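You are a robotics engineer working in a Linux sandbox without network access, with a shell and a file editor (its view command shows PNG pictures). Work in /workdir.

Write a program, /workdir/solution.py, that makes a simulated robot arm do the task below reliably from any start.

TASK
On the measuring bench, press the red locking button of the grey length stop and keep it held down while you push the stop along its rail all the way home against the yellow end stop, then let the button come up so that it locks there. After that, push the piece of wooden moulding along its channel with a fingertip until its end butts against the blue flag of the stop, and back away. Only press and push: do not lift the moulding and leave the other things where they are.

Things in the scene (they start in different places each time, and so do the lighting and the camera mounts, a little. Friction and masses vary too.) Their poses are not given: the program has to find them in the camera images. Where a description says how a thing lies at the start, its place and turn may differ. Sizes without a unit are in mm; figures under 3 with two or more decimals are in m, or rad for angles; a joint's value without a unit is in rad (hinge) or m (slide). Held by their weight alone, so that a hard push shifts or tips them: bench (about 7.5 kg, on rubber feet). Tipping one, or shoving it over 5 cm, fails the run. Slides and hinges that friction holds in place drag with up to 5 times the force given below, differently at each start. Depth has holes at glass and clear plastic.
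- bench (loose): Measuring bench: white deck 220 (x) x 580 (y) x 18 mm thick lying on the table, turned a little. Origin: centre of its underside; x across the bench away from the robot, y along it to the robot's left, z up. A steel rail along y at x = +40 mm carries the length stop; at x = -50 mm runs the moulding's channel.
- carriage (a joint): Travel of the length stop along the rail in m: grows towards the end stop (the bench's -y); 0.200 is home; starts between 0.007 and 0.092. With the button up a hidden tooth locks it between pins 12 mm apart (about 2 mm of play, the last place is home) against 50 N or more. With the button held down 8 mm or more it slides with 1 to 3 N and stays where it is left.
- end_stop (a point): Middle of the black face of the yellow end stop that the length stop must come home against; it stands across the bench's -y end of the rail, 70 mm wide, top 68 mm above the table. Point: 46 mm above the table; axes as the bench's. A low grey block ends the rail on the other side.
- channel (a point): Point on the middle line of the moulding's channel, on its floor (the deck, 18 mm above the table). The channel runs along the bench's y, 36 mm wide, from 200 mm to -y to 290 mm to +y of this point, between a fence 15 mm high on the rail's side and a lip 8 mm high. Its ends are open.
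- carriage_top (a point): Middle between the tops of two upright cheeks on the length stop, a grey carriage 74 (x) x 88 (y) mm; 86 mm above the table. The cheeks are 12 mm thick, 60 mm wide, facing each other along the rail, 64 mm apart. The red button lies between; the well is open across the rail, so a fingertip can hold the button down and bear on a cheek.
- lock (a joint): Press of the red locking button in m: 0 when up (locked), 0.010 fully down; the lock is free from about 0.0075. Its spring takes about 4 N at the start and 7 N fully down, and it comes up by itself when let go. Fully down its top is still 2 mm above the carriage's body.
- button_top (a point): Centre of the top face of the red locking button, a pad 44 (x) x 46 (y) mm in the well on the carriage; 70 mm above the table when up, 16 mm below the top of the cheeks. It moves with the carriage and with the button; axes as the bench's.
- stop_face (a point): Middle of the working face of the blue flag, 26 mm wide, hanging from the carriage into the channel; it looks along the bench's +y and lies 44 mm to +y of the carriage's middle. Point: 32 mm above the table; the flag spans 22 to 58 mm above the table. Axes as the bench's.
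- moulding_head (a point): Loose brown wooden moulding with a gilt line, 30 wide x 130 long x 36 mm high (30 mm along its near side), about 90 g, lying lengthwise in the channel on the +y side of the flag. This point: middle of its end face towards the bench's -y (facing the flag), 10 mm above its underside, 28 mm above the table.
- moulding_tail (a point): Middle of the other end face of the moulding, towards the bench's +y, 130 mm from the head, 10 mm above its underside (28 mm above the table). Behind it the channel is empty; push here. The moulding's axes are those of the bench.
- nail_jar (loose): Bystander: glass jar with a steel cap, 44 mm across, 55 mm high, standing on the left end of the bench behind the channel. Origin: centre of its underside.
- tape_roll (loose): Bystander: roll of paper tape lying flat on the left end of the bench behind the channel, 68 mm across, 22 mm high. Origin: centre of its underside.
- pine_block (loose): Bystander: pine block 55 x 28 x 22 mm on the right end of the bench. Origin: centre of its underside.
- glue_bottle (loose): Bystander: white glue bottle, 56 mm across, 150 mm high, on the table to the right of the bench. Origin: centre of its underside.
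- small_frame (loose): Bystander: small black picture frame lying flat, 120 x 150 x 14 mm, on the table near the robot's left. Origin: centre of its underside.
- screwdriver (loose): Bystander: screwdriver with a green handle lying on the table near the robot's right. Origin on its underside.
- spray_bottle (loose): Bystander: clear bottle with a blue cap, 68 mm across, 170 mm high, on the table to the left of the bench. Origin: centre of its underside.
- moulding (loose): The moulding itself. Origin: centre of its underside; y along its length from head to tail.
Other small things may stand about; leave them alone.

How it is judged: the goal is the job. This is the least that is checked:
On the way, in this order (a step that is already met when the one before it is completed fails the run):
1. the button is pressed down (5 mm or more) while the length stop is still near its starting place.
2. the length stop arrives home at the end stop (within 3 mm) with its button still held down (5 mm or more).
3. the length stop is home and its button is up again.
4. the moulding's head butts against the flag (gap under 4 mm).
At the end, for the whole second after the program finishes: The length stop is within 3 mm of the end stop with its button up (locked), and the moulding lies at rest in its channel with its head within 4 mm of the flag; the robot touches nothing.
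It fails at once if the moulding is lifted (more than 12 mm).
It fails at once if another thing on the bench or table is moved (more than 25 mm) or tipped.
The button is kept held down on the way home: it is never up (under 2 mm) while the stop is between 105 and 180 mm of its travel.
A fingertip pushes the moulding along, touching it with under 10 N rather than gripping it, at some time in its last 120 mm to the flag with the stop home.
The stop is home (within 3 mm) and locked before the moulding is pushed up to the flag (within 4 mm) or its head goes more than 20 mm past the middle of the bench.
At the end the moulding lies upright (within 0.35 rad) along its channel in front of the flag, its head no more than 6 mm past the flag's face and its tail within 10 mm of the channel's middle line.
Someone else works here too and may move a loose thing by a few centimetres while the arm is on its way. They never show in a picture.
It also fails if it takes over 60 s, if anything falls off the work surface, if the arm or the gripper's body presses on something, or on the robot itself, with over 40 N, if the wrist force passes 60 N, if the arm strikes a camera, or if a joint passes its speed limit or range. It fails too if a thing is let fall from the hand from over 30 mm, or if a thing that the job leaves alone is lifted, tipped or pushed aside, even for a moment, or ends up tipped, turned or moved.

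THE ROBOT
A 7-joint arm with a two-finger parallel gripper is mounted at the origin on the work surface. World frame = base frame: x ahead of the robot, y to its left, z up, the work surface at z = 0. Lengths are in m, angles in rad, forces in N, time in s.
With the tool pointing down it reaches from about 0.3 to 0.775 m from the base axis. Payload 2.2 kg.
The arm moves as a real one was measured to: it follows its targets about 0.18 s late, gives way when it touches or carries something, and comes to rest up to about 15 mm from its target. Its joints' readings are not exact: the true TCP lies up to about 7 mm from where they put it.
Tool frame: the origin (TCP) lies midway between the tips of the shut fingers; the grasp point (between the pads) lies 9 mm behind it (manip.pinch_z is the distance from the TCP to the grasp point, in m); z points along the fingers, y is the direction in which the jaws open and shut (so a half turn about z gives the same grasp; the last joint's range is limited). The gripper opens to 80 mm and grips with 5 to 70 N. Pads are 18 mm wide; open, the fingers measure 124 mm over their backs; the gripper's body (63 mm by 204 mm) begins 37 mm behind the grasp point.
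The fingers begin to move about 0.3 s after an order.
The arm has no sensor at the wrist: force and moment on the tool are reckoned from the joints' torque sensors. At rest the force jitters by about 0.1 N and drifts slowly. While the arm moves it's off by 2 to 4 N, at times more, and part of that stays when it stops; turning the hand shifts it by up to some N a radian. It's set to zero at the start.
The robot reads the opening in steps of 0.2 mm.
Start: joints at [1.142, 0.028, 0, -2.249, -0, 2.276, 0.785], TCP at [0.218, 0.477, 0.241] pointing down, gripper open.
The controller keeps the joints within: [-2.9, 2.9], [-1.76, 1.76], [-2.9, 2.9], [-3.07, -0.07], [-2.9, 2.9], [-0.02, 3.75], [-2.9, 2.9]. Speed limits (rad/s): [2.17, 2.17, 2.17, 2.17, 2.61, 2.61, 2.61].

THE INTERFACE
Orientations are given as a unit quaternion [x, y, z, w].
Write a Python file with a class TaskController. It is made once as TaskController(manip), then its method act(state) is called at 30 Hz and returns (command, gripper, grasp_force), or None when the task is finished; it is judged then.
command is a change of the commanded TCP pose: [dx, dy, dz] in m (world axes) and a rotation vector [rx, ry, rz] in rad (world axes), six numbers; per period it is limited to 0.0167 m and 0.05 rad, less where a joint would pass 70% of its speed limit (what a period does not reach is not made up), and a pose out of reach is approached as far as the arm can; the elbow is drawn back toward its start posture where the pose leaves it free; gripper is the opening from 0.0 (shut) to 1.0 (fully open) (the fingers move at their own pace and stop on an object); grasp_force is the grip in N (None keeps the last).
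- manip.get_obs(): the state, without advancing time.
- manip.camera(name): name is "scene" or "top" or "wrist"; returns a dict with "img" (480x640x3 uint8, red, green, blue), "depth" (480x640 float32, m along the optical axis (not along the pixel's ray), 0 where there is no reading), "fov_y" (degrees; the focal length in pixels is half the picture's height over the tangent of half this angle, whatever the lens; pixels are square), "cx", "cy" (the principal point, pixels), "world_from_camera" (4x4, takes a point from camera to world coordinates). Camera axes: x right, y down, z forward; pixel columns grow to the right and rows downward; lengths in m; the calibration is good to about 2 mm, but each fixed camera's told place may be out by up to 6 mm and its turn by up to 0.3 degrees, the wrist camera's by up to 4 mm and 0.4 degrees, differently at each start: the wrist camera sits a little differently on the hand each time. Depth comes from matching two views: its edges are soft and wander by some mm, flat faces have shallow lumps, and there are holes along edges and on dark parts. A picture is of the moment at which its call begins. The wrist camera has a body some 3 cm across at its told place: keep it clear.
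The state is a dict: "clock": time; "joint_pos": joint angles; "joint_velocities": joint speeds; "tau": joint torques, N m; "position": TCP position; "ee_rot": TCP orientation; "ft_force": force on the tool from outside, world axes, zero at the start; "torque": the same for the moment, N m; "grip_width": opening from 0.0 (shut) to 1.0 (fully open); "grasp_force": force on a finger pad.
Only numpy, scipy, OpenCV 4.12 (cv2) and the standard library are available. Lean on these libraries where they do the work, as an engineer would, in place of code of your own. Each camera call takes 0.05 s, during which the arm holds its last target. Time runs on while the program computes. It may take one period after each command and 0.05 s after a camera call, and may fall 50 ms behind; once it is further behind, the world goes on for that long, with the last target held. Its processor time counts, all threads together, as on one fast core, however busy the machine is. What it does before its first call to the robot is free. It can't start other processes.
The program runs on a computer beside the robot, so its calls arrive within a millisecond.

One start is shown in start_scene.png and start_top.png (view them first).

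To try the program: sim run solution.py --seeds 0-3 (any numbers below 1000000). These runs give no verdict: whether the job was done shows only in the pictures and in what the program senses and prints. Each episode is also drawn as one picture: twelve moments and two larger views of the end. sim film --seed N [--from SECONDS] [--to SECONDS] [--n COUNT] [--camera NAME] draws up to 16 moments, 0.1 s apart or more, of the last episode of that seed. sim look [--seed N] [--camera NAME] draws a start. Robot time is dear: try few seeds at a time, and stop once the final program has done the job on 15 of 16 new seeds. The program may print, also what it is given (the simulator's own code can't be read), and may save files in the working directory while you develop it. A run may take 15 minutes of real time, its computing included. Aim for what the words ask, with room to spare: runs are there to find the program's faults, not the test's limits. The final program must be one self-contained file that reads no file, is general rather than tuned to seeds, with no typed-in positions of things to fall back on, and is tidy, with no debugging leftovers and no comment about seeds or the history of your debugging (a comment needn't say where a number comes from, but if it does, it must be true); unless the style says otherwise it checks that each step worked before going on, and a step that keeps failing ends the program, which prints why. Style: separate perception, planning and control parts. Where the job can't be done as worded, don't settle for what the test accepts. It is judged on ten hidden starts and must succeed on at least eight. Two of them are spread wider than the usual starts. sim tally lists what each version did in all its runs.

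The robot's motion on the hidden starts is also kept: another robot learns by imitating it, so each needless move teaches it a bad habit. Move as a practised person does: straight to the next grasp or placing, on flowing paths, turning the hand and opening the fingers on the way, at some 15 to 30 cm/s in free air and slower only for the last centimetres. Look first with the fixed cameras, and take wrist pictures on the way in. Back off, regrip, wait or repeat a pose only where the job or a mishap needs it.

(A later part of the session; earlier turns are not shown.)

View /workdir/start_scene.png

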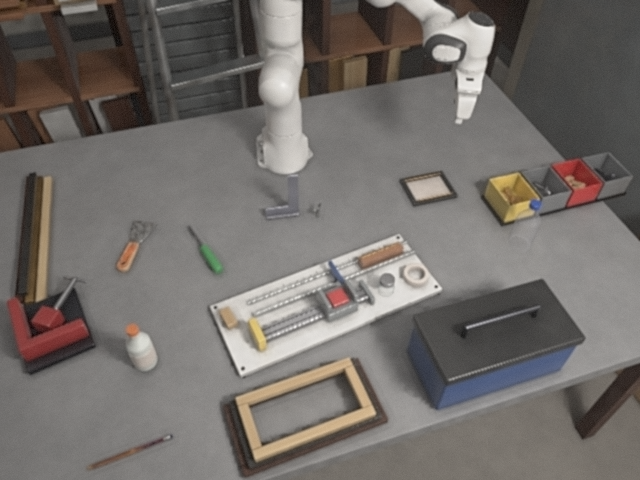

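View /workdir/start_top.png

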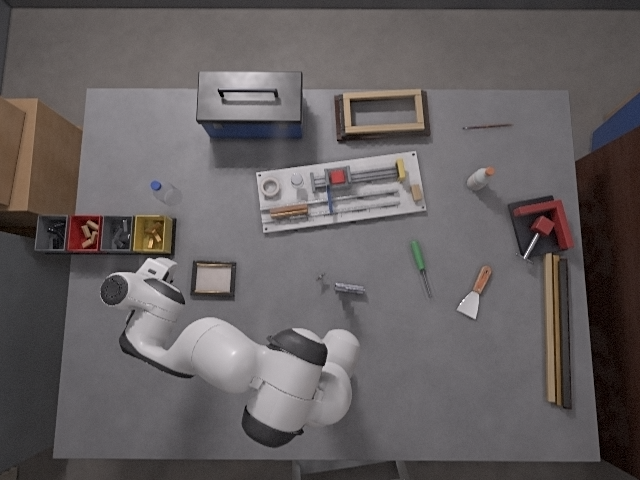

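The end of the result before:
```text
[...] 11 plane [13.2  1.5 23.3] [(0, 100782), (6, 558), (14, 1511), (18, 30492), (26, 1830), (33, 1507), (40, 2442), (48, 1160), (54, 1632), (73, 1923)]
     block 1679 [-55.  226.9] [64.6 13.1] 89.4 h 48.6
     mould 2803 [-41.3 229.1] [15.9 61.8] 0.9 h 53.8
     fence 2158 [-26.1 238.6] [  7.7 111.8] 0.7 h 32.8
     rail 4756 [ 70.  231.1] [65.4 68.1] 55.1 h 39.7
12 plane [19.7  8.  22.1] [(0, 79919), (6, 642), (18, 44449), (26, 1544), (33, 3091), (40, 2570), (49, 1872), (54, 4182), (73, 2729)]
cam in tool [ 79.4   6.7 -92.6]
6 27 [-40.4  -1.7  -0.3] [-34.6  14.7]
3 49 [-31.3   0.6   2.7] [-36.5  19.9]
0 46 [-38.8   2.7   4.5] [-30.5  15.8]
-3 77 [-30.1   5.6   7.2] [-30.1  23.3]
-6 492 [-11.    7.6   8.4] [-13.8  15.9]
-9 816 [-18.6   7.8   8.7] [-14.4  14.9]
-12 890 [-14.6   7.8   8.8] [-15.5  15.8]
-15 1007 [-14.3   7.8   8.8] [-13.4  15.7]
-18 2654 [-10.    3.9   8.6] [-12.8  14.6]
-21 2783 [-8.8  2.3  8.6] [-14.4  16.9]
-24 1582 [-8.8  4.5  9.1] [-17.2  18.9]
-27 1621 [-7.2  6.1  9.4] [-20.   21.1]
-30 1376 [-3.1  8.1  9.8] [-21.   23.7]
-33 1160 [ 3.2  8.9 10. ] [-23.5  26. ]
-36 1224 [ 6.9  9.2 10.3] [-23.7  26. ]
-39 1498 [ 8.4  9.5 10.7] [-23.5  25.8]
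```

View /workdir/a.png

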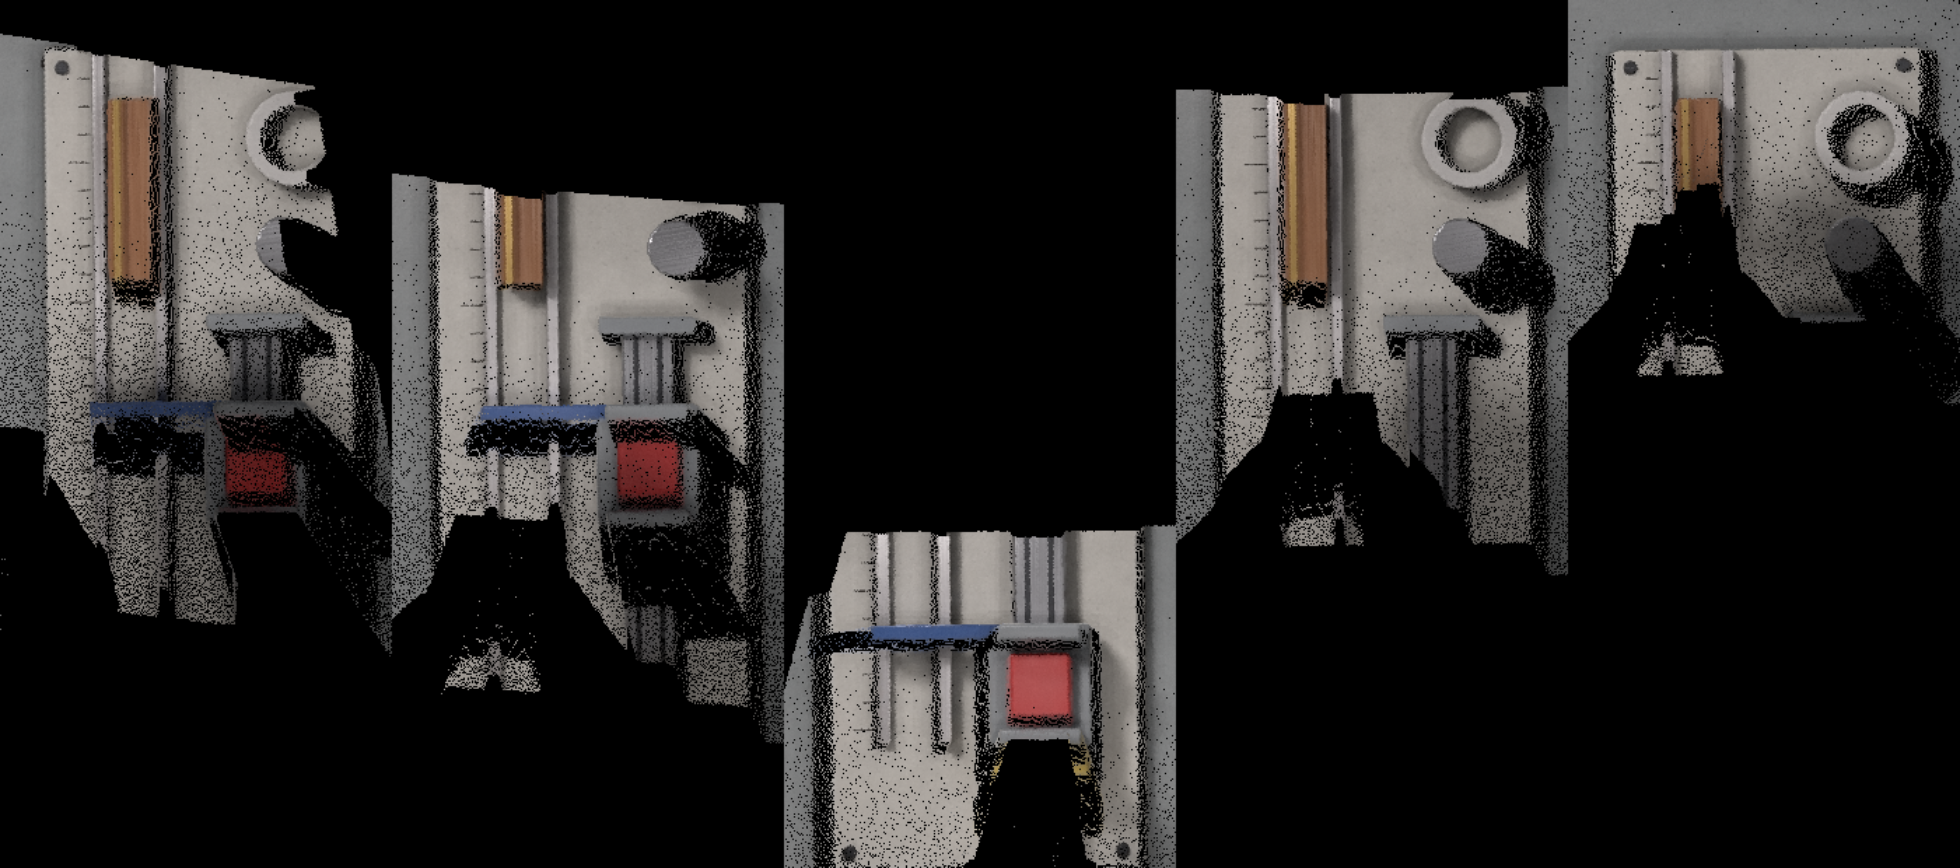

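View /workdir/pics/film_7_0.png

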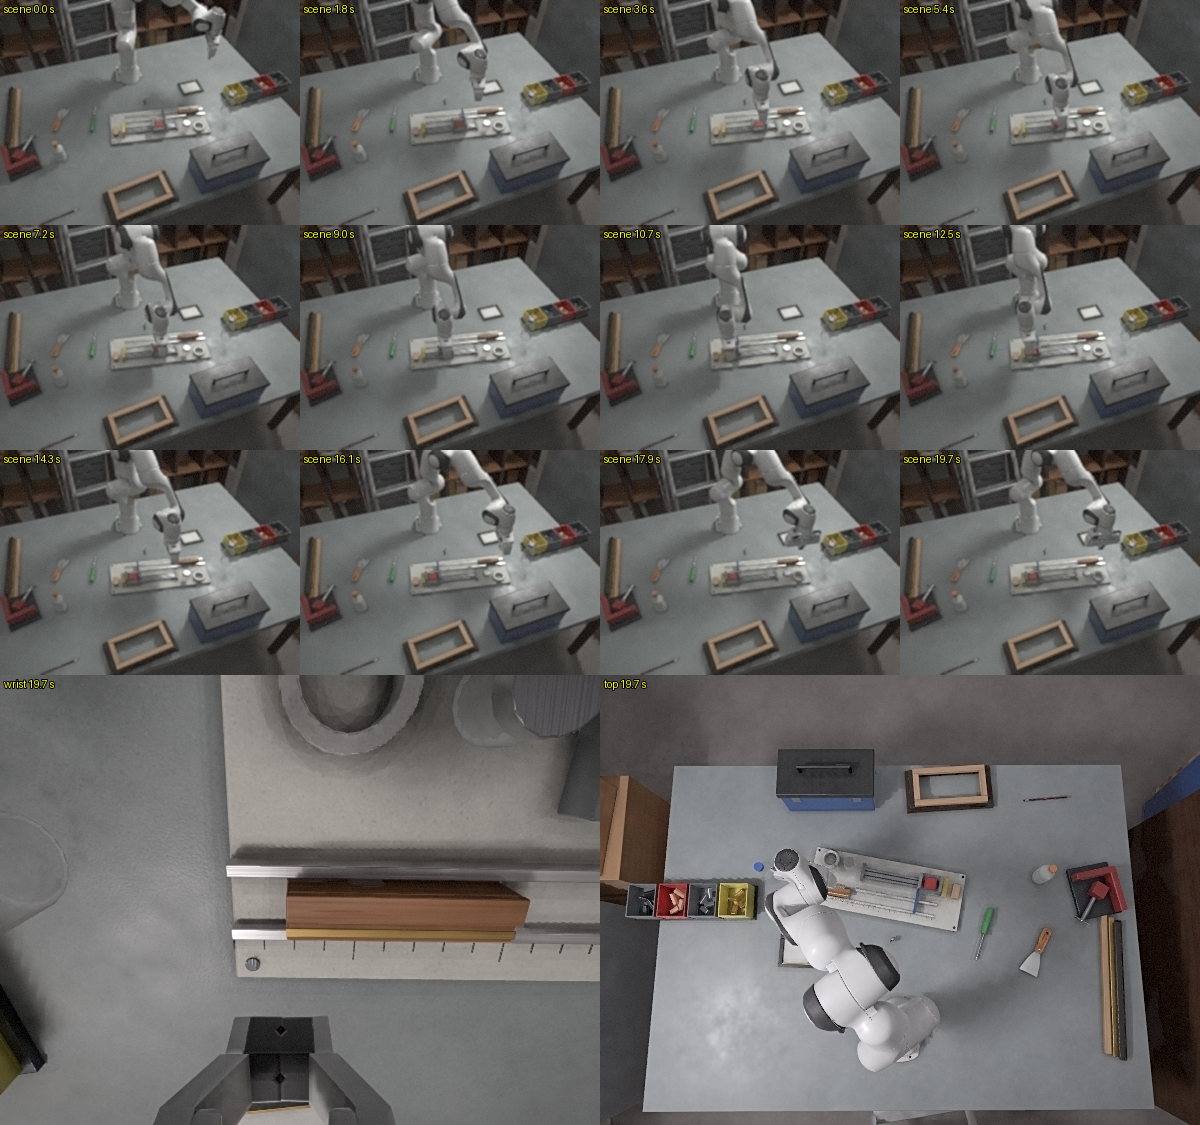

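```bash
cd /workdir; cat > solution.py <<'E'
"""Set the measuring bench's length stop home, then push the moulding up against its flag.

Perception  finds the bench with a fixed camera and refines it with the wrist camera.
Planning    turns that estimate into fingertip goals, hand turns and smooth paths.
Control     follows the paths, feels for the contacts and checks each step.

Lengths are in m. The bench frame has x across the bench and y along it; heights
in it are measured from the table.
"""
from collections import deque
from dataclasses import dataclass

import cv2
import numpy as np
from scipy.interpolate import BSpline
from scipy.spatial.transform import Rotation

# The bench and its parts, in the bench frame.
DECK_HALF = np.array([0.110, 0.290])
DECK_TOP = 0.018
GUIDE_TOPS = (0.026, 0.033)          # lip and fence of the channel
RAIL_X, CHANNEL_X = 0.040, -0.050
HOME_Y = -0.164                      # middle of the carriage when home
END_STOP_Y, END_STOP_TOP = HOME_Y - 0.052, 0.068
BLOCK_Y, BLOCK_TOP, BLOCK_SIZE = 0.093, 0.046, (0.070, 0.012)
CHEEK_Y, CHEEK_TOP, CHEEK_SIZE = 0.038, 0.086, (0.060, 0.012)
WELL_HALF = 0.032
BUTTON_UP, BUTTON_DOWN, BUTTON_AREA = 0.070, 0.060, 0.044 * 0.046
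FLAG_Y = 0.044                       # the flag's face, from the middle of the carriage
MOULDING_LENGTH, MOULDING_TOP = 0.130, 0.054

# The hand with its fingers shut, in the tool frame.
TIP_HALF = np.array([0.009, 0.0145])
# Parts above the fingertip as rounded boxes: centre x, half sizes, rounding, height.
HAND_PARTS = (
    (0.0, (0.032, 0.102), 0.0, 0.046),     # gripper body
    (0.080, (0.0, 0.0), 0.022, 0.070),     # wrist camera
    (0.0, (0.0, 0.0), 0.060, 0.100),       # wrist
)

PERIOD = 1 / 30
UP = np.array([0.0, 0.0, 1.0])


class StepFailed(Exception):
    """A step did not work; the message says why."""


# ======================================================================================
# Perception
# ======================================================================================

@dataclass
class Bench:
    """The present estimate of the bench and of what moves on it."""
    origin: np.ndarray
    yaw: float
    carriage_y: float
    tail_y: float = None

    @property
    def axes(self):
        return Rotation.from_euler("z", self.yaw).as_matrix()

    def world(self, x, y, z):
        return self.origin + self.axes @ (x, y, z)

    def local(self, points):
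        return (points - self.origin) @ self.axes


class View:
    """One picture as world points, with colour masks."""

    def __init__(self, picture, step=1):
        height, width = picture["depth"].shape
        self.focal = height / 2 / np.tan(np.radians(picture["fov_y"]) / 2) / step
        self.depth = picture["depth"][::step, ::step]
        self.valid = self.depth > 0
        u, v = np.meshgrid(np.arange(0, width, step) - picture["cx"],
                           np.arange(0, height, step) - picture["cy"])
        rays = np.dstack([u, v, np.full_like(u, self.focal * step)]) / (self.focal * step)
        pose = np.asarray(picture["world_from_camera"])
        self.eye = pose[:3, 3]
        self.points = (rays * self.depth[..., None]) @ pose[:3, :3].T + self.eye

        image = np.ascontiguousarray(picture["img"][::step, ::step])
        hue, saturation, _ = cv2.split(cv2.cvtColor(image, cv2.COLOR_RGB2HSV))
        coloured = self.valid & (saturation > 60)
        self.red = coloured & ((hue < 7) | (hue > 168))
        self.yellow = coloured & (hue >= 14) & (hue <= 36)
        self.wooden = coloured & (hue >= 4) & (hue <= 32)


def blobs(mask, min_pixels):
    """The connected regions of a mask, each as a mask."""
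    count, labels, stats, _ = cv2.connectedComponentsWithStats(mask.astype(np.uint8))
    return [labels == i for i in range(1, count) if stats[i, cv2.CC_STAT_AREA] >= min_pixels]


def extent(values):
    """Lowest and highest value along the first axis, ignoring strays."""
    return np.percentile(values, [1, 99], axis=0)


class Survey:
    """What a fixed camera shows: good to about a centimetre."""

    def __init__(self, picture):
        self.view = View(picture)
        points = self.view.points
        reach = np.hypot(points[..., 0], points[..., 1])
        self.workspace = self.view.valid & (points[..., 0] > 0.25) & (reach < 0.95)
        table = self.workspace & (np.abs(points[..., 2]) < 0.02)
        self.height = points[..., 2] - np.median(points[..., 2][table])

    def _patches(self, colour, top, min_area, max_area):
        """Centres of the patches of a colour that have the given height and size."""
        mask = colour & self.workspace & (np.abs(self.height - top) < 0.018)
        for blob in blobs(mask, 10):
            area = np.sum((self.view.depth[blob] / self.view.focal) ** 2)
            if min_area < area < max_area:
                yield np.append(self.view.points[blob][:, :2].mean(axis=0), 0.0)

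    def bench(self):
        """The bench, from the red button and the yellow end stop down the rail from it."""
        stops = list(self._patches(self.view.yellow, END_STOP_TOP, 3e-4, 3e-3))
        for button in self._patches(self.view.red, BUTTON_UP, 0.4 * BUTTON_AREA, 2 * BUTTON_AREA):
            for stop in stops:
                rail = button - stop
                length, yaw = np.linalg.norm(rail), np.arctan2(-rail[0], rail[1])
                if 0.13 < length < 0.28 and abs(yaw) < 0.9:
                    bench = Bench(np.zeros(3), yaw, END_STOP_Y + length)
                    bench.origin = stop - bench.world(RAIL_X, END_STOP_Y, 0.0)
                    return bench
        return None

    def tail_y(self, bench):
        """Where along the channel the moulding's tail is, or None if it is not seen whole."""
        mask = self.view.wooden & self.workspace & (np.abs(self.height - MOULDING_TOP) < 0.02)
        x, y, _ = bench.local(self.view.points[mask]).T
        y = y[(np.abs(x - CHANNEL_X) < 0.03) & (y > HOME_Y) & (y < DECK_HALF[1] + 0.03)]
        if len(y) < 30:
            return None
        head, tail = extent(y)
        if abs(tail - head - MOULDING_LENGTH) > 0.025:
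            return None
        return (head + tail + MOULDING_LENGTH) / 2

    def obstacles(self, bench):
        """Points on the tall things around the bench, without the robot's own."""
        height = np.where(self.view.valid, self.height, 0.0).astype(np.float32)
        height = cv2.medianBlur(height, 3)
        robot = cv2.dilate((height > 0.23).astype(np.uint8), np.ones((9, 9))) > 0
        tall = self.workspace & ~robot & (height > 0.07)
        points = np.column_stack([self.view.points[tall][:, :2], height[tall]])
        on_deck = np.all(np.abs(bench.local(points)[:, :2]) < DECK_HALF + 0.01, axis=1)
        return points[~on_deck]


class CloseUp:
    """What the wrist camera shows, levelled on the deck: good to about a millimetre.

    `frame` is the earlier estimate of the bench with its height and turn corrected.
    `block`, `carriage` and `tail` are world points, or None when out of sight.
    """

    def __init__(self, picture, bench):
        self.view = View(picture, step=2)
        self.frame = Bench(bench.origin.copy(), bench.yaw, bench.carriage_y)
        self.block = self.carriage = self.tail = self.button_height = None
        self.sees_deck = self._level()
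        if self.sees_deck:
            self._align()
            self.local = self.frame.local(self.view.points)
            self._find_block()
            self._find_carriage()
            self._find_tail()

    def _level(self):
        """Fit a plane to the deck and turn the points about the camera to make it level."""
        view = self.view
        points = view.points[::3, ::3][view.valid[::3, ::3]]
        local = self.frame.local(points)
        points = points[np.all(np.abs(local[:, :2]) < DECK_HALF - 0.02, axis=1)
                        & (np.abs(local[:, 2] - DECK_TOP) < 0.014)]
        if len(points) < 300:
            return False
        design = np.column_stack([points[:, :2] - view.eye[:2], np.ones(len(points))])
        residual = points[:, 2] - np.median(points[:, 2])
        for tolerance in (0.004, 0.002, 0.0012):
            inliers = np.abs(residual) < tolerance
            plane = np.linalg.lstsq(design[inliers], points[inliers, 2], rcond=None)[0]
            residual = points[:, 2] - design @ plane
        if inliers.sum() < 250 or np.hypot(*plane[:2]) > 0.05:
            return False
        tilt = Rotation.from_rotvec([-plane[1], plane[0], 0.0]).as_matrix()
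        view.points = (view.points - view.eye) @ tilt.T + view.eye
        self.frame.origin[2] = plane[2] - DECK_TOP
        return True

    def _align(self):
        """Take the turn at which the lip and the fence, seen end on, are narrowest."""
        height = self.view.points[..., 2] - self.frame.origin[2]
        on_guides = np.any([np.abs(height - top) < 0.0012 for top in GUIDE_TOPS], axis=0)
        points = self.view.points[self.view.valid & on_guides][:, :2]
        if len(points) < 400:
            return

        def sharpness(yaw):
            across = points @ (np.cos(yaw), np.sin(yaw))
            return np.sum(np.bincount(((across - across.min()) / 0.001).astype(int)) ** 2)

        for span in (0.3, 0.02):
            self.frame.yaw = max(self.frame.yaw + np.linspace(-span, span, 31), key=sharpness)

    def _bars(self, top, size):
        """Centres of the level bars of the given size that are seen whole at a height."""
        mask = self.view.valid & (np.abs(self.local[..., 2] - top) < 0.002)
        for blob in blobs(mask, 80):
            low, high = extent(self.local[blob][:, :2])
            if np.all(np.abs(high - low + 0.001 - size) < (0.006, 0.003)):
                yield (low + high) / 2

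    def _find_block(self):
        for centre in self._bars(BLOCK_TOP, BLOCK_SIZE):
            if np.linalg.norm(centre - (RAIL_X, BLOCK_Y)) < 0.08:
                self.block = self.frame.world(*centre, 0.0)

    def _find_carriage(self):
        """Locate the carriage by a cheek; the button tells which of the two it is."""
        height = self.local[..., 2]
        red = self.local[self.view.red & (height > BUTTON_DOWN - 0.004) & (height < CHEEK_TOP - 0.008)]
        if len(red) < 60:
            return
        button = np.median(red, axis=0)
        centres = [cheek - (0.0, np.copysign(CHEEK_Y, cheek[1] - button[1]))
                   for cheek in self._bars(CHEEK_TOP, CHEEK_SIZE)
                   if np.linalg.norm(cheek - button[:2]) < 0.07]
        if centres:
            self.carriage = self.frame.world(*np.mean(centres, axis=0), 0.0)
            self.button_height = button[2]

    def _find_tail(self):
        """Locate the moulding by an end beyond which the channel is seen to be empty."""
        x, y, height = np.moveaxis(self.local, -1, 0)
        top = self.view.wooden & (np.abs(x - CHANNEL_X) < 0.07) & (np.abs(height - MOULDING_TOP) < 0.003)
        if top.sum() < 100:
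            return
        head, tail = np.percentile(y[top], [0.3, 99.7])
        middle = np.median(x[top]) - 0.007   # the high part of the profile is its far half
        floor = y[self.view.valid & (np.abs(x - middle) < 0.008) & (height < DECK_TOP + 0.003)]
        if np.sum((floor > tail) & (floor < tail + 0.03)) > 20:
            self.tail = self.frame.world(middle, tail, 0.0)
        elif np.sum((floor < head) & (floor > head - 0.03)) > 20:
            self.tail = self.frame.world(middle, head + MOULDING_LENGTH, 0.0)

    def update(self, bench, carriage_moved):
        """Bring the estimate up to date; a carriage that has not moved serves as a landmark."""
        if not self.sees_deck:
            return
        if self.block is not None:
            seen, known = self.block, (RAIL_X, BLOCK_Y, 0.0)
        elif self.carriage is not None and not carriage_moved:
            seen, known = self.carriage, (RAIL_X, bench.carriage_y, 0.0)
        else:
            known = bench.local(self.view.eye) * (1, 1, 0)
            seen = np.append(self.view.eye[:2], self.frame.origin[2])
        bench.yaw = self.frame.yaw
        bench.origin = seen - bench.axes @ known
        if self.carriage is not None:
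            bench.carriage_y = bench.local(self.carriage)[1]
        if self.tail is not None:
            bench.tail_y = bench.local(self.tail)[1]


# ======================================================================================
# Planning
# ======================================================================================

FREE_SPEED = 0.28
ACCELERATION = 0.7
TRAVEL_HEIGHT = 0.135     # fingertip, clear of everything on the bench
PUSH_HEIGHT = 0.040       # fingertip, above the fence and below the moulding's top
CHEEK_GAP = 0.011         # between the fingertip and the leading cheek on landing
TAIL_GAP = 0.016          # between the fingertip and the moulding's tail on coming down
CLEARANCE = 0.045         # from tall things; a clear bottle is wider than its visible cap


def smoothstep(u):
    u = np.clip(u, 0.0, 1.0)
    return u * u * (3 - 2 * u)


class Path:
    """A smooth curve guided by control points, with a speed limit along it.

    The last `creep_length` is taken at `creep_speed`; without one the path ends at rest.
    """

    def __init__(self, controls, speed=FREE_SPEED, creep_length=0.0, creep_speed=0.0):
        degree = min(2, len(controls) - 1)
        knots = np.pad(np.linspace(0, 1, len(controls) - degree + 1), degree, mode="edge")
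        self.points = BSpline(knots, np.array(controls), degree)(np.linspace(0, 1, 300))
        self.speed, self.creep_length, self.creep_speed = speed, creep_length, creep_speed
        self._measure()

    def _measure(self):
        steps = np.diff(self.points, axis=0)
        lengths = np.linalg.norm(steps, axis=1) + 1e-9
        self.arc = np.append(0.0, np.cumsum(lengths))
        self.length = self.arc[-1]
        bends = np.linalg.norm(np.diff(steps / lengths[:, None], axis=0), axis=1)
        curvature = np.pad(bends / lengths[1:], 1) + 1e-6
        limit = np.clip(np.sqrt(ACCELERATION / curvature), 0.04, self.speed)
        limit[self.arc >= self.length - self.creep_length] = self.creep_speed
        braking = limit ** 2 + 2 * ACCELERATION * self.arc
        braking = np.minimum.accumulate(braking[::-1])[::-1] - 2 * ACCELERATION * self.arc
        self.limit = np.sqrt(np.maximum(braking, 0.01 ** 2))

    def at(self, distance):
        return np.array([np.interp(distance, self.arc, axis) for axis in self.points.T])

    def speed_at(self, distance):
        return np.interp(distance, self.arc, self.limit)

    def shift_end(self, shift, distance):
        """Bend the part beyond `distance` so that the path's end moves by `shift`."""
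        span = max(self.length - self.creep_length - 0.015 - distance, 0.02)
        self.points += smoothstep((self.arc - distance) / span)[:, None] * shift
        self._measure()


def tip_reach(turn):
    """How far the fingertip reaches along the bench from the TCP at a turn of the hand."""
    return TIP_HALF @ np.abs([np.cos(turn), np.sin(turn)])


def hand_yaw(bench, turn):
    """With no turn the jaws lie across the bench and the camera trails the push."""
    return bench.yaw + np.pi / 2 + turn


def clearance(tip, yaw, obstacles):
    """Least level distance from the hand to the obstacles that reach up to it."""
    offsets = (obstacles - tip) @ Rotation.from_euler("z", yaw).as_matrix()
    least = np.inf
    for centre, half, rounding, height in HAND_PARTS:
        near = offsets[offsets[:, 2] > height - 0.012, :2] - (centre, 0.0)
        distances = np.linalg.norm(np.maximum(np.abs(near) - half, 0.0), axis=1)
        least = min(least, distances.min(initial=np.inf) - rounding)
    return least


def choose_turn(bench, tip_at, obstacles):
    """The least turn of the hand that keeps it clear at `tip_at(turn)`, or else the clearest."""
    def room(turn):
        return min(clearance(tip_at(turn), hand_yaw(bench, turn), obstacles), CLEARANCE)

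    return max(np.radians([0, -15, 15, -30, 30, -45, 45, -60, 60]), key=room)


def button_goal(bench, turn):
    """On the button, near the cheek that the finger will bear on."""
    offset = min(tip_reach(turn) + CHEEK_GAP - WELL_HALF, 0.0)
    return bench.world(RAIL_X, bench.carriage_y + offset, BUTTON_UP + 0.004)


def tail_goal(bench, turn, height):
    """Over the channel, just behind the moulding."""
    return bench.world(CHANNEL_X, bench.tail_y + tip_reach(turn) + TAIL_GAP, height)


def above(point, bench, height=TRAVEL_HEIGHT):
    return np.append(point[:2], bench.origin[2] + height)


def approach_path(lead_in, goal, bench, creep_speed):
    """From the `lead_in` points over the bench, and down onto `goal` from straight above."""
    controls = list(lead_in)
    if controls[-1][2] < bench.origin[2] + TRAVEL_HEIGHT - 0.01:
        controls.append(above(controls[-1], bench))
    over = above(goal, bench)
    span = over - controls[-1]
    run = min(0.06 / max(np.linalg.norm(span), 1e-6), 0.3)
    if len(controls) > 1:
        controls.append(controls[-1] + run * span)
    controls += [over - 2 * run * span, over, above(goal, bench, CHEEK_TOP + 0.005), goal]
    return Path(controls, creep_length=0.010, creep_speed=creep_speed)


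# ======================================================================================
# Control
# ======================================================================================

ARM_LAG = 0.2             # s
TRIM_GAIN = 3.5           # 1/s, on the error across the direction of travel
TRIM_LIMIT = 0.018
HOLD_FORCE = 16.0         # N, on the button while sliding
BUMP_FORCE = 10.0         # N, not expected in free air
LOOK_INTERVAL = 0.4       # s
ATTEMPTS = 3


class Arm:
    """Leads the soft arm along a reference and keeps track of what it feels.

    The target sent is `reference + trim`; the trim makes up for friction and sag.
    """

    def __init__(self, state):
        self.reference = np.array(state["position"])
        self.trim = np.zeros(3)
        self.speed = 0.0
        self.sent_position = self.reference.copy()
        self.sent_rotation = Rotation.from_quat(state["ee_rot"])
        tool_x = self.sent_rotation.apply([1, 0, 0])
        self.yaw = np.arctan2(tool_x[1], tool_x[0])
        self.history = deque(maxlen=30)
        self.forces = deque(maxlen=30)
        self.positions = deque(maxlen=30)

    def sense(self, state):
        self.clock = state["clock"]
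        self.position = np.array(state["position"])
        self.positions.append(self.position)
        self.forces.append(state["ft_force"])
        self.history.append(np.append(self.clock, self.reference))

    def force(self, periods=3):
        return np.mean(list(self.forces)[-periods:], axis=0)

    def stalled(self, direction, periods):
        """Whether the TCP has made next to no way in `direction` over the last periods."""
        return (self.position - list(self.positions)[-periods - 1]) @ direction < 0.0006

    def _reference_ago(self, delay):
        times, *axes = np.transpose(self.history)
        return np.array([np.interp(self.clock - delay, times, axis) for axis in axes])

    def correct(self):
        """Trim away the TCP's error across its direction of travel."""
        due = self._reference_ago(ARM_LAG)
        error = due - self.position
        heading = self._reference_ago(ARM_LAG - PERIOD) - due
        if heading.any():
            error -= heading * (error @ heading) / (heading @ heading)
        self.trim = np.clip(self.trim + TRIM_GAIN * PERIOD * error, -TRIM_LIMIT, TRIM_LIMIT)

    def follow(self, path, yaw=None):
        """Advance the reference along `path`, yielding the distance covered once a period."""
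        start_yaw, distance = self.yaw, 0.0
        turn_length = 0.8 * path.length
        while distance < path.length:
            self.speed = min(self.speed + ACCELERATION * PERIOD, path.speed_at(distance))
            distance += self.speed * PERIOD
            self.reference = path.at(distance)
            if yaw is not None:
                wanted = start_yaw + (yaw - start_yaw) * smoothstep(distance / turn_length)
                self.yaw += np.clip(wanted - self.yaw, -0.04, 0.04)
            yield distance

    def command(self):
        position = self.reference + self.trim
        rotation = Rotation.from_euler("xz", [np.pi, self.yaw])
        change = np.append(position - self.sent_position, (rotation * self.sent_rotation.inv()).as_rotvec())
        self.sent_position, self.sent_rotation = position, rotation
        return change


class TaskController:
    """Runs the job as a generator that yields once per control period."""

    def __init__(self, manip):
        self.manip = manip
        self.arm = None
        self.bench = None
        self.obstacles = None
        self.carriage_moved = False
        self.tip_offset = 0.0    # height that the TCP reads over what the wrist camera tells
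        self.lead_in = []        # points through which the finger leaves its last contact
        self.job = self._job()

    def act(self, state):
        if self.arm is None:
            self.arm = Arm(state)
        self.arm.sense(state)
        try:
            next(self.job)
        except StopIteration:
            return None
        return self.arm.command(), 0.0, 20.0

    def _job(self):
        try:
            self._find_bench()
            yield from self._set_stop_and_reach_moulding()
            yield from self._butt_moulding()
            print("Done: the stop is locked at home and the moulding lies against its flag.")
        except StepFailed as failure:
            print(f"Giving up: {failure}.")
            if self.bench is not None:
                yield from self._back_away()

    # ---- Looking ---------------------------------------------------------------------

    def _find_bench(self):
        for camera in ("top", "scene") * ATTEMPTS:
            survey = Survey(self.manip.camera(camera))
            self.bench = survey.bench()
            if self.bench is not None:
                self._note_surroundings(survey)
                return
        raise StepFailed("the fixed cameras show no red button with a yellow end stop")

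    def _note_surroundings(self, survey):
        self.obstacles = survey.obstacles(self.bench)
        tail_y = survey.tail_y(self.bench)
        if tail_y is not None:
            self.bench.tail_y = tail_y

    def _look(self):
        close_up = CloseUp(self.manip.camera("wrist"), self.bench)
        close_up.update(self.bench, self.carriage_moved)
        return close_up

    def _height(self):
        return self.arm.position[2] - self.bench.origin[2] - self.tip_offset
E
```

```bash
cd /workdir; cat > t3.py <<'E'
import numpy as np,pickle,time
from solution import *
np.set_printoptions(precision=1,suppress=True,linewidth=200)
for i in range(6):
    d=pickle.load(open(f'data/s{i}.pkl','rb'))
    for c in ('top','scene'):
        t=time.process_time(); s=Survey(d[c]); b=s.bench()
        if b is None: print(i,c,None); continue
        ty=s.tail_y(b); o=s.obstacles(b); b.tail_y=ty; t=time.process_time()-t
        bo=o[(o[:,1]>0.38)&(o[:,0]<0.7)&(o[:,2]>0.12)]
        print(i,c,b.origin*1000,'%.2f'%np.degrees(b.yaw),'%.1f'%(b.carriage_y*1000),ty,len(o),'bottle',len(bo),np.median(bo,0)*1000,'t %.3f'%t)
        if c=='top':
            for f in (lambda t:button_goal(b,t)-0.014*UP,lambda t:tail_goal(b,t,0.04)):
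                print('    ',np.degrees(choose_turn(b,f,o)),np.array([clearance(f(t),hand_yaw(b,t),o) for t in np.radians([-60,-45,-30,-15,0,15,30,45,60])])*1000)
            print('    box',np.percentile(o[(o[:,0]>0.7)&(o[:,1]>0)],[1,50,99],axis=0).T.ravel()*1000)
d=pickle.load(open(f'data/s0.pkl','rb')); b=Survey(d['top']).bench(); b0=Survey(d['top']).bench()
log,pics=pickle.load(open('data/ex.pkl','rb'))
for k,(p,st) in enumerate(pics):
    t=time.process_time(); c=CloseUp(p,b); c.update(b,k>4); t=time.process_time()-t
    print(k,b.origin*1000,'%.2f'%np.degrees(b.yaw),*[None if q is None else b.local(q)*1000 for q in (c.block,c.carriage,c.tail)],c.button_height,'t %.3f'%t)
    L=b.local(c.view.points); m=c.view.valid&(abs(L[...,2]-0.018)<0.001)&(abs(L[...,0])<0.12); print('     deck',np.percentile(L[m][:,:2],[0.05,99.95],axis=0).T.ravel()*1000)
E
OMP_NUM_THREADS=1 OPENBLAS_NUM_THREADS=1 python3 t3.py
```

```text
0 top [476.   52.9   0. ] -11.59 -9.4 0.2489522827102755 5289 bottle 85 [526.1 476.3 166.4] t 0.126
     0.0 [179.8 186.1 199.  188.3 179.1 177.6 178.4 174.8 182.2]
     29.999999999999996 [39.1 59.  42.6 34.3 35.2 40.7 55.7 44.8 24.8]
    box [784.9 832.8 934.8  88.6 234.4 424.5  74.8 158.7 198.1]
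0 scene [467.1  51.3   0. ] -10.02 -8.4 0.2521059836141637 9494 bottle 108 [519.7 479.8 164. ] t 0.070
1 top [606.    6.9   0. ] 50.70 23.3 None 5125 bottle 73 [578.4 518.  167.5] t 0.064
     0.0 [ 66.7  63.8  66.6  60.5  65.7  85.9 109.  109.8 110.1]
Traceback (most recent call last):
  File "/workdir/t3.py", line 14, in <module>
    print('    ',np.degrees(choose_turn(b,f,o)),np.array([clearance(f(t),hand_yaw(b,t),o) for t in np.radians([-60,-45,-30,-15,0,15,30,45,60])])*1000)
                            ~~~~~~~~~~~^^^^^^^
  File "/workdir/solution.py", line 360, in choose_turn
    return max(np.radians([0, -15, 15, -30, 30, -45, 45, -60, 60]), key=room)
  File "/workdir/solution.py", line 358, in room
    return min(clearance(tip_at(turn), hand_yaw(bench, turn), obstacles), CLEARANCE)
                         ~~~~~~^^^^^^
  File "/workdir/t3.py", line 13, in <lambda>
    for f in (lambda t:button_goal(b,t)-0.014*UP,lambda t:tail_goal(b,t,0.04)):
                                                          ~~~~~~~~~^^^^^^^^^^
  File "/workdir/solution.py", line 371, in tail_goal
    return bench.world(CHANNEL_X, bench.tail_y + tip_reach(turn) + TAIL_GAP, height)
                                  ~~~~~~~~~~~~~^~~~~~~~~~~~~~~~~
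TypeError: unsupported operand type(s) for +: 'NoneType' and 'float'
```

```bash
cd /workdir; python3 - <<'E'
s=open('solution.py').read()
a=s.index('    def bench(self):'); b=s.index('    def tail_y(self, bench):')
s=s[:a]+'''    def _deck_cover(self, bench):
        """The share of a supposed bench's footprint that stands above the table."""
        local = bench.local(self.view.points[self.workspace])
        inside = np.all(np.abs(local[:, :2]) < DECK_HALF, axis=1)
        return np.mean(self.height[self.workspace][inside] > DECK_TOP / 2)

    def bench(self):
        """The bench, from the red button and the yellow end stop down the rail from it."""
        stops = list(self._patches(self.view.yellow, END_STOP_TOP, 3e-4, 3e-3))
        candidates = []
        for button in self._patches(self.view.red, BUTTON_UP, 0.4 * BUTTON_AREA, 2 * BUTTON_AREA):
            for stop in stops:
                rail = button - stop
                length, yaw = np.linalg.norm(rail), np.arctan2(-rail[0], rail[1])
                if 0.13 < length < 0.28 and abs(yaw) < 0.9:
                    bench = Bench(np.zeros(3), yaw, END_STOP_Y + length)
                    bench.origin = stop - bench.world(RAIL_X, END_STOP_Y, 0.0)
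                    candidates.append(bench)
        best = max(candidates, key=self._deck_cover, default=None)
        return best if best is not None and self._deck_cover(best) > 0.8 else None

'''+s[b:]
open('solution.py','w').write(s)
E
sed -i "s/'t %.3f'%t)$/'t %.3f'%t)/; s/'bottle',len/'cover %.2f'%s._deck_cover(b),'bottle',len/" t3.py; OMP_NUM_THREADS=1 OPENBLAS_NUM_THREADS=1 python3 t3.py
```

```text
0 top [476.   52.9   0. ] -11.59 -9.4 0.2489522827102755 5289 cover 0.98 bottle 85 [526.1 476.3 166.4] t 0.153
     0.0 [179.8 186.1 199.  188.3 179.1 177.6 178.4 174.8 182.2]
     29.999999999999996 [39.1 59.  42.6 34.3 35.2 40.7 55.7 44.8 24.8]
    box [784.9 832.8 934.8  88.6 234.4 424.5  74.8 158.7 198.1]
0 scene [467.1  51.3   0. ] -10.02 -8.4 0.2521059836141637 9494 cover 0.97 bottle 108 [519.7 479.8 164. ] t 0.114
1 top [578.8  17.7   0. ] 10.03 28.4 0.24201283459030476 5107 cover 0.97 bottle 73 [578.4 518.  167.5] t 0.128
     0.0 [80.5 95.3 82.4 68.2 68.8 70.3 66.6 78.5 97.1]
     0.0 [154.5 144.5 142.4 149.  162.9 157.5 141.4 136.5 140.7]
    box [777.2 825.5 931.5 100.4 245.8 435.2  73.6 158.1 196.5]
1 scene [588.8   8.5   0. ] 9.66 29.5 0.242482622504348 9314 cover 0.94 bottle 101 [585.4 511.9 163.6] t 0.103
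2 top [594.2 -62.3   0. ] -9.87 -17.2 0.24512327715221996 5012 cover 0.98 bottle 77 [600.3 531.1 167.3] t 0.092
     0.0 [152.8 143.2 142.  149.3 163.9 156.2 139.8 136.4 139.9]
     0.0 [ 95.8 105.1  95.   89.5  89.6  91.8  88.   91.  102.2]
    box [786.2 832.1 934.2  91.7 236.8 424.7  73.7 159.4 198.9]
2 scene [586.5 -58.7   0. ] -8.28 -16.5 0.24888310168693245 9236 cover 0.96 bottle 94 [596.8 537.4 164.3] t 0.092
3 top [602.8 -56.6   0. ] 2.19 6.9 0.2409814394838752 5226 cover 0.97 bottle 82 [569.1 514.7 163.3] t 0.083
     0.0 [ 98.2  95.2 101.8 115.  117.2  97.6  91.9  95.   90. ]
     0.0 [147.1 142.3 131.5 131.4 133.8 130.6 135.2 143.2 160.5]
    box [779.4 831.  934.1  85.7 230.7 420.8  75.6 157.7 195.3]
3 scene [606.5 -54.6   0. ] 3.02 10.6 0.24230069189999323 8858 cover 0.96 bottle 91 [569.7 516.8 159.7] t 0.077
4 top [581.4 -32.    0. ] -9.85 -8.1 0.24187340509732894 4985 cover 0.97 bottle 68 [588.9 530.9 166.6] t 0.076
     0.0 [122.6 116.3 119.1 130.2 146.8 123.7 112.4 115.2 112.2]
     0.0 [102.9 112.4  98.8  92.7  95.2  93.5  92.9  98.  111.3]
    box [778.8 828.7 934.   87.9 231.1 421.6  74.8 158.  196.1]
4 scene [583.6 -31.5   0. ] -6.97 -9.4 0.24352877100721548 9606 cover 0.95 bottle 87 [589.6 529.9 163.3] t 0.074
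5 top [521.3   1.3   0. ] -5.55 -39.1 0.24083924937313145 5078 cover 0.97 bottle 82 [563.3 523.7 165.3] t 0.078
     0.0 [163.8 164.3 172.8 187.5 174.3 161.6 162.  160.7 158.9]
     0.0 [145.1 159.  147.7 143.2 147.1 151.8 162.  142.7 133.4]
    box [782.8 830.4 933.9  89.3 234.7 421.7  73.5 158.5 195.5]
5 scene [521.9  -4.1   0. ] -3.17 -38.8 0.24017901483191323 9210 cover 0.96 bottle 87 [560.9 521.1 157.4] t 0.091
0 [475.3  48.1   5.1] -10.90 [40. 93.  0.] [38.7 -7.5  0. ] [-49.5 251.9   0. ] 0.0652619642059963 t 0.051
     deck [-108.3  108.3 -119.7  286.4]
1 [474.9  47.1   4.5] -10.82 [40. 93.  0.] [39.9 -7.4  0. ] [-48.9 254.4   0. ] 0.0652385113045954 t 0.054
     deck [-107.8  109.2 -176.9  195.5]
2 [475.1  45.6   4.3] -11.05 [40. 93.  0.] [39.9 -7.3  0. ] None 0.06498708836708235 t 0.033
     deck [-108.6  108.7 -199.3  122.6]
3 [475.1  45.5   4.3] -10.98 [40. 93.  0.] [40.  -7.3  0. ] None 0.0650549496318511 t 0.034
     deck [-108.5  108.9 -177.4  121.1]
4 [475.7  45.5   4. ] -10.60 [40. 93.  0.] [39.8 -5.4  0. ] None 0.060252654529651166 t 0.036
     deck [-108.   108.8  -96.7  106.8]
5 [475.7  45.5   3.6] -10.60 None [  38.1 -161.4    0. ] None 0.06002814416466921 t 0.033
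     deck [-108.9  106.7 -269.6  -66.7]
6 [476.2  45.7   3.8] -10.90 None [  38.2 -161.2    0. ] None 0.0697899694860852 t 0.025
     deck [-110.5  106.7 -289.5  -50.8]
7 [476.2  45.7   3.9] -10.90 None [  38.3 -161.1    0. ] None 0.069879660297656 t 0.024
     deck [-110.4  106.9 -289.2   -9.3]
8 [476.1  45.7   4. ] -11.05 None None None None t 0.021
     deck [-109.4  108.  -210.9   97.1]
9 [475.7  46.7   4.4] -10.75 [40. 93.  0.] None [-48.8 254.1   0. ] None t 0.022
     deck [-108.4  108.6 -131.   178.5]
10 [475.4  47.5   4.7] -10.98 [40. 93.  0.] None [-49.3 254.3   0. ] None t 0.023
     deck [-108.3  108.7  -62.8  257.9]
11 [476.8  47.4   5.2] -10.75 None None [-49.6 254.1   0. ] None t 0.020
     deck [-108.4  109.    58.5  289. ]
12 [476.1  47.6   6.7] -10.90 None None [-50.6 252.2   0. ] None t 0.021
     deck [-110.1   70.4   36.9  287.3]
```

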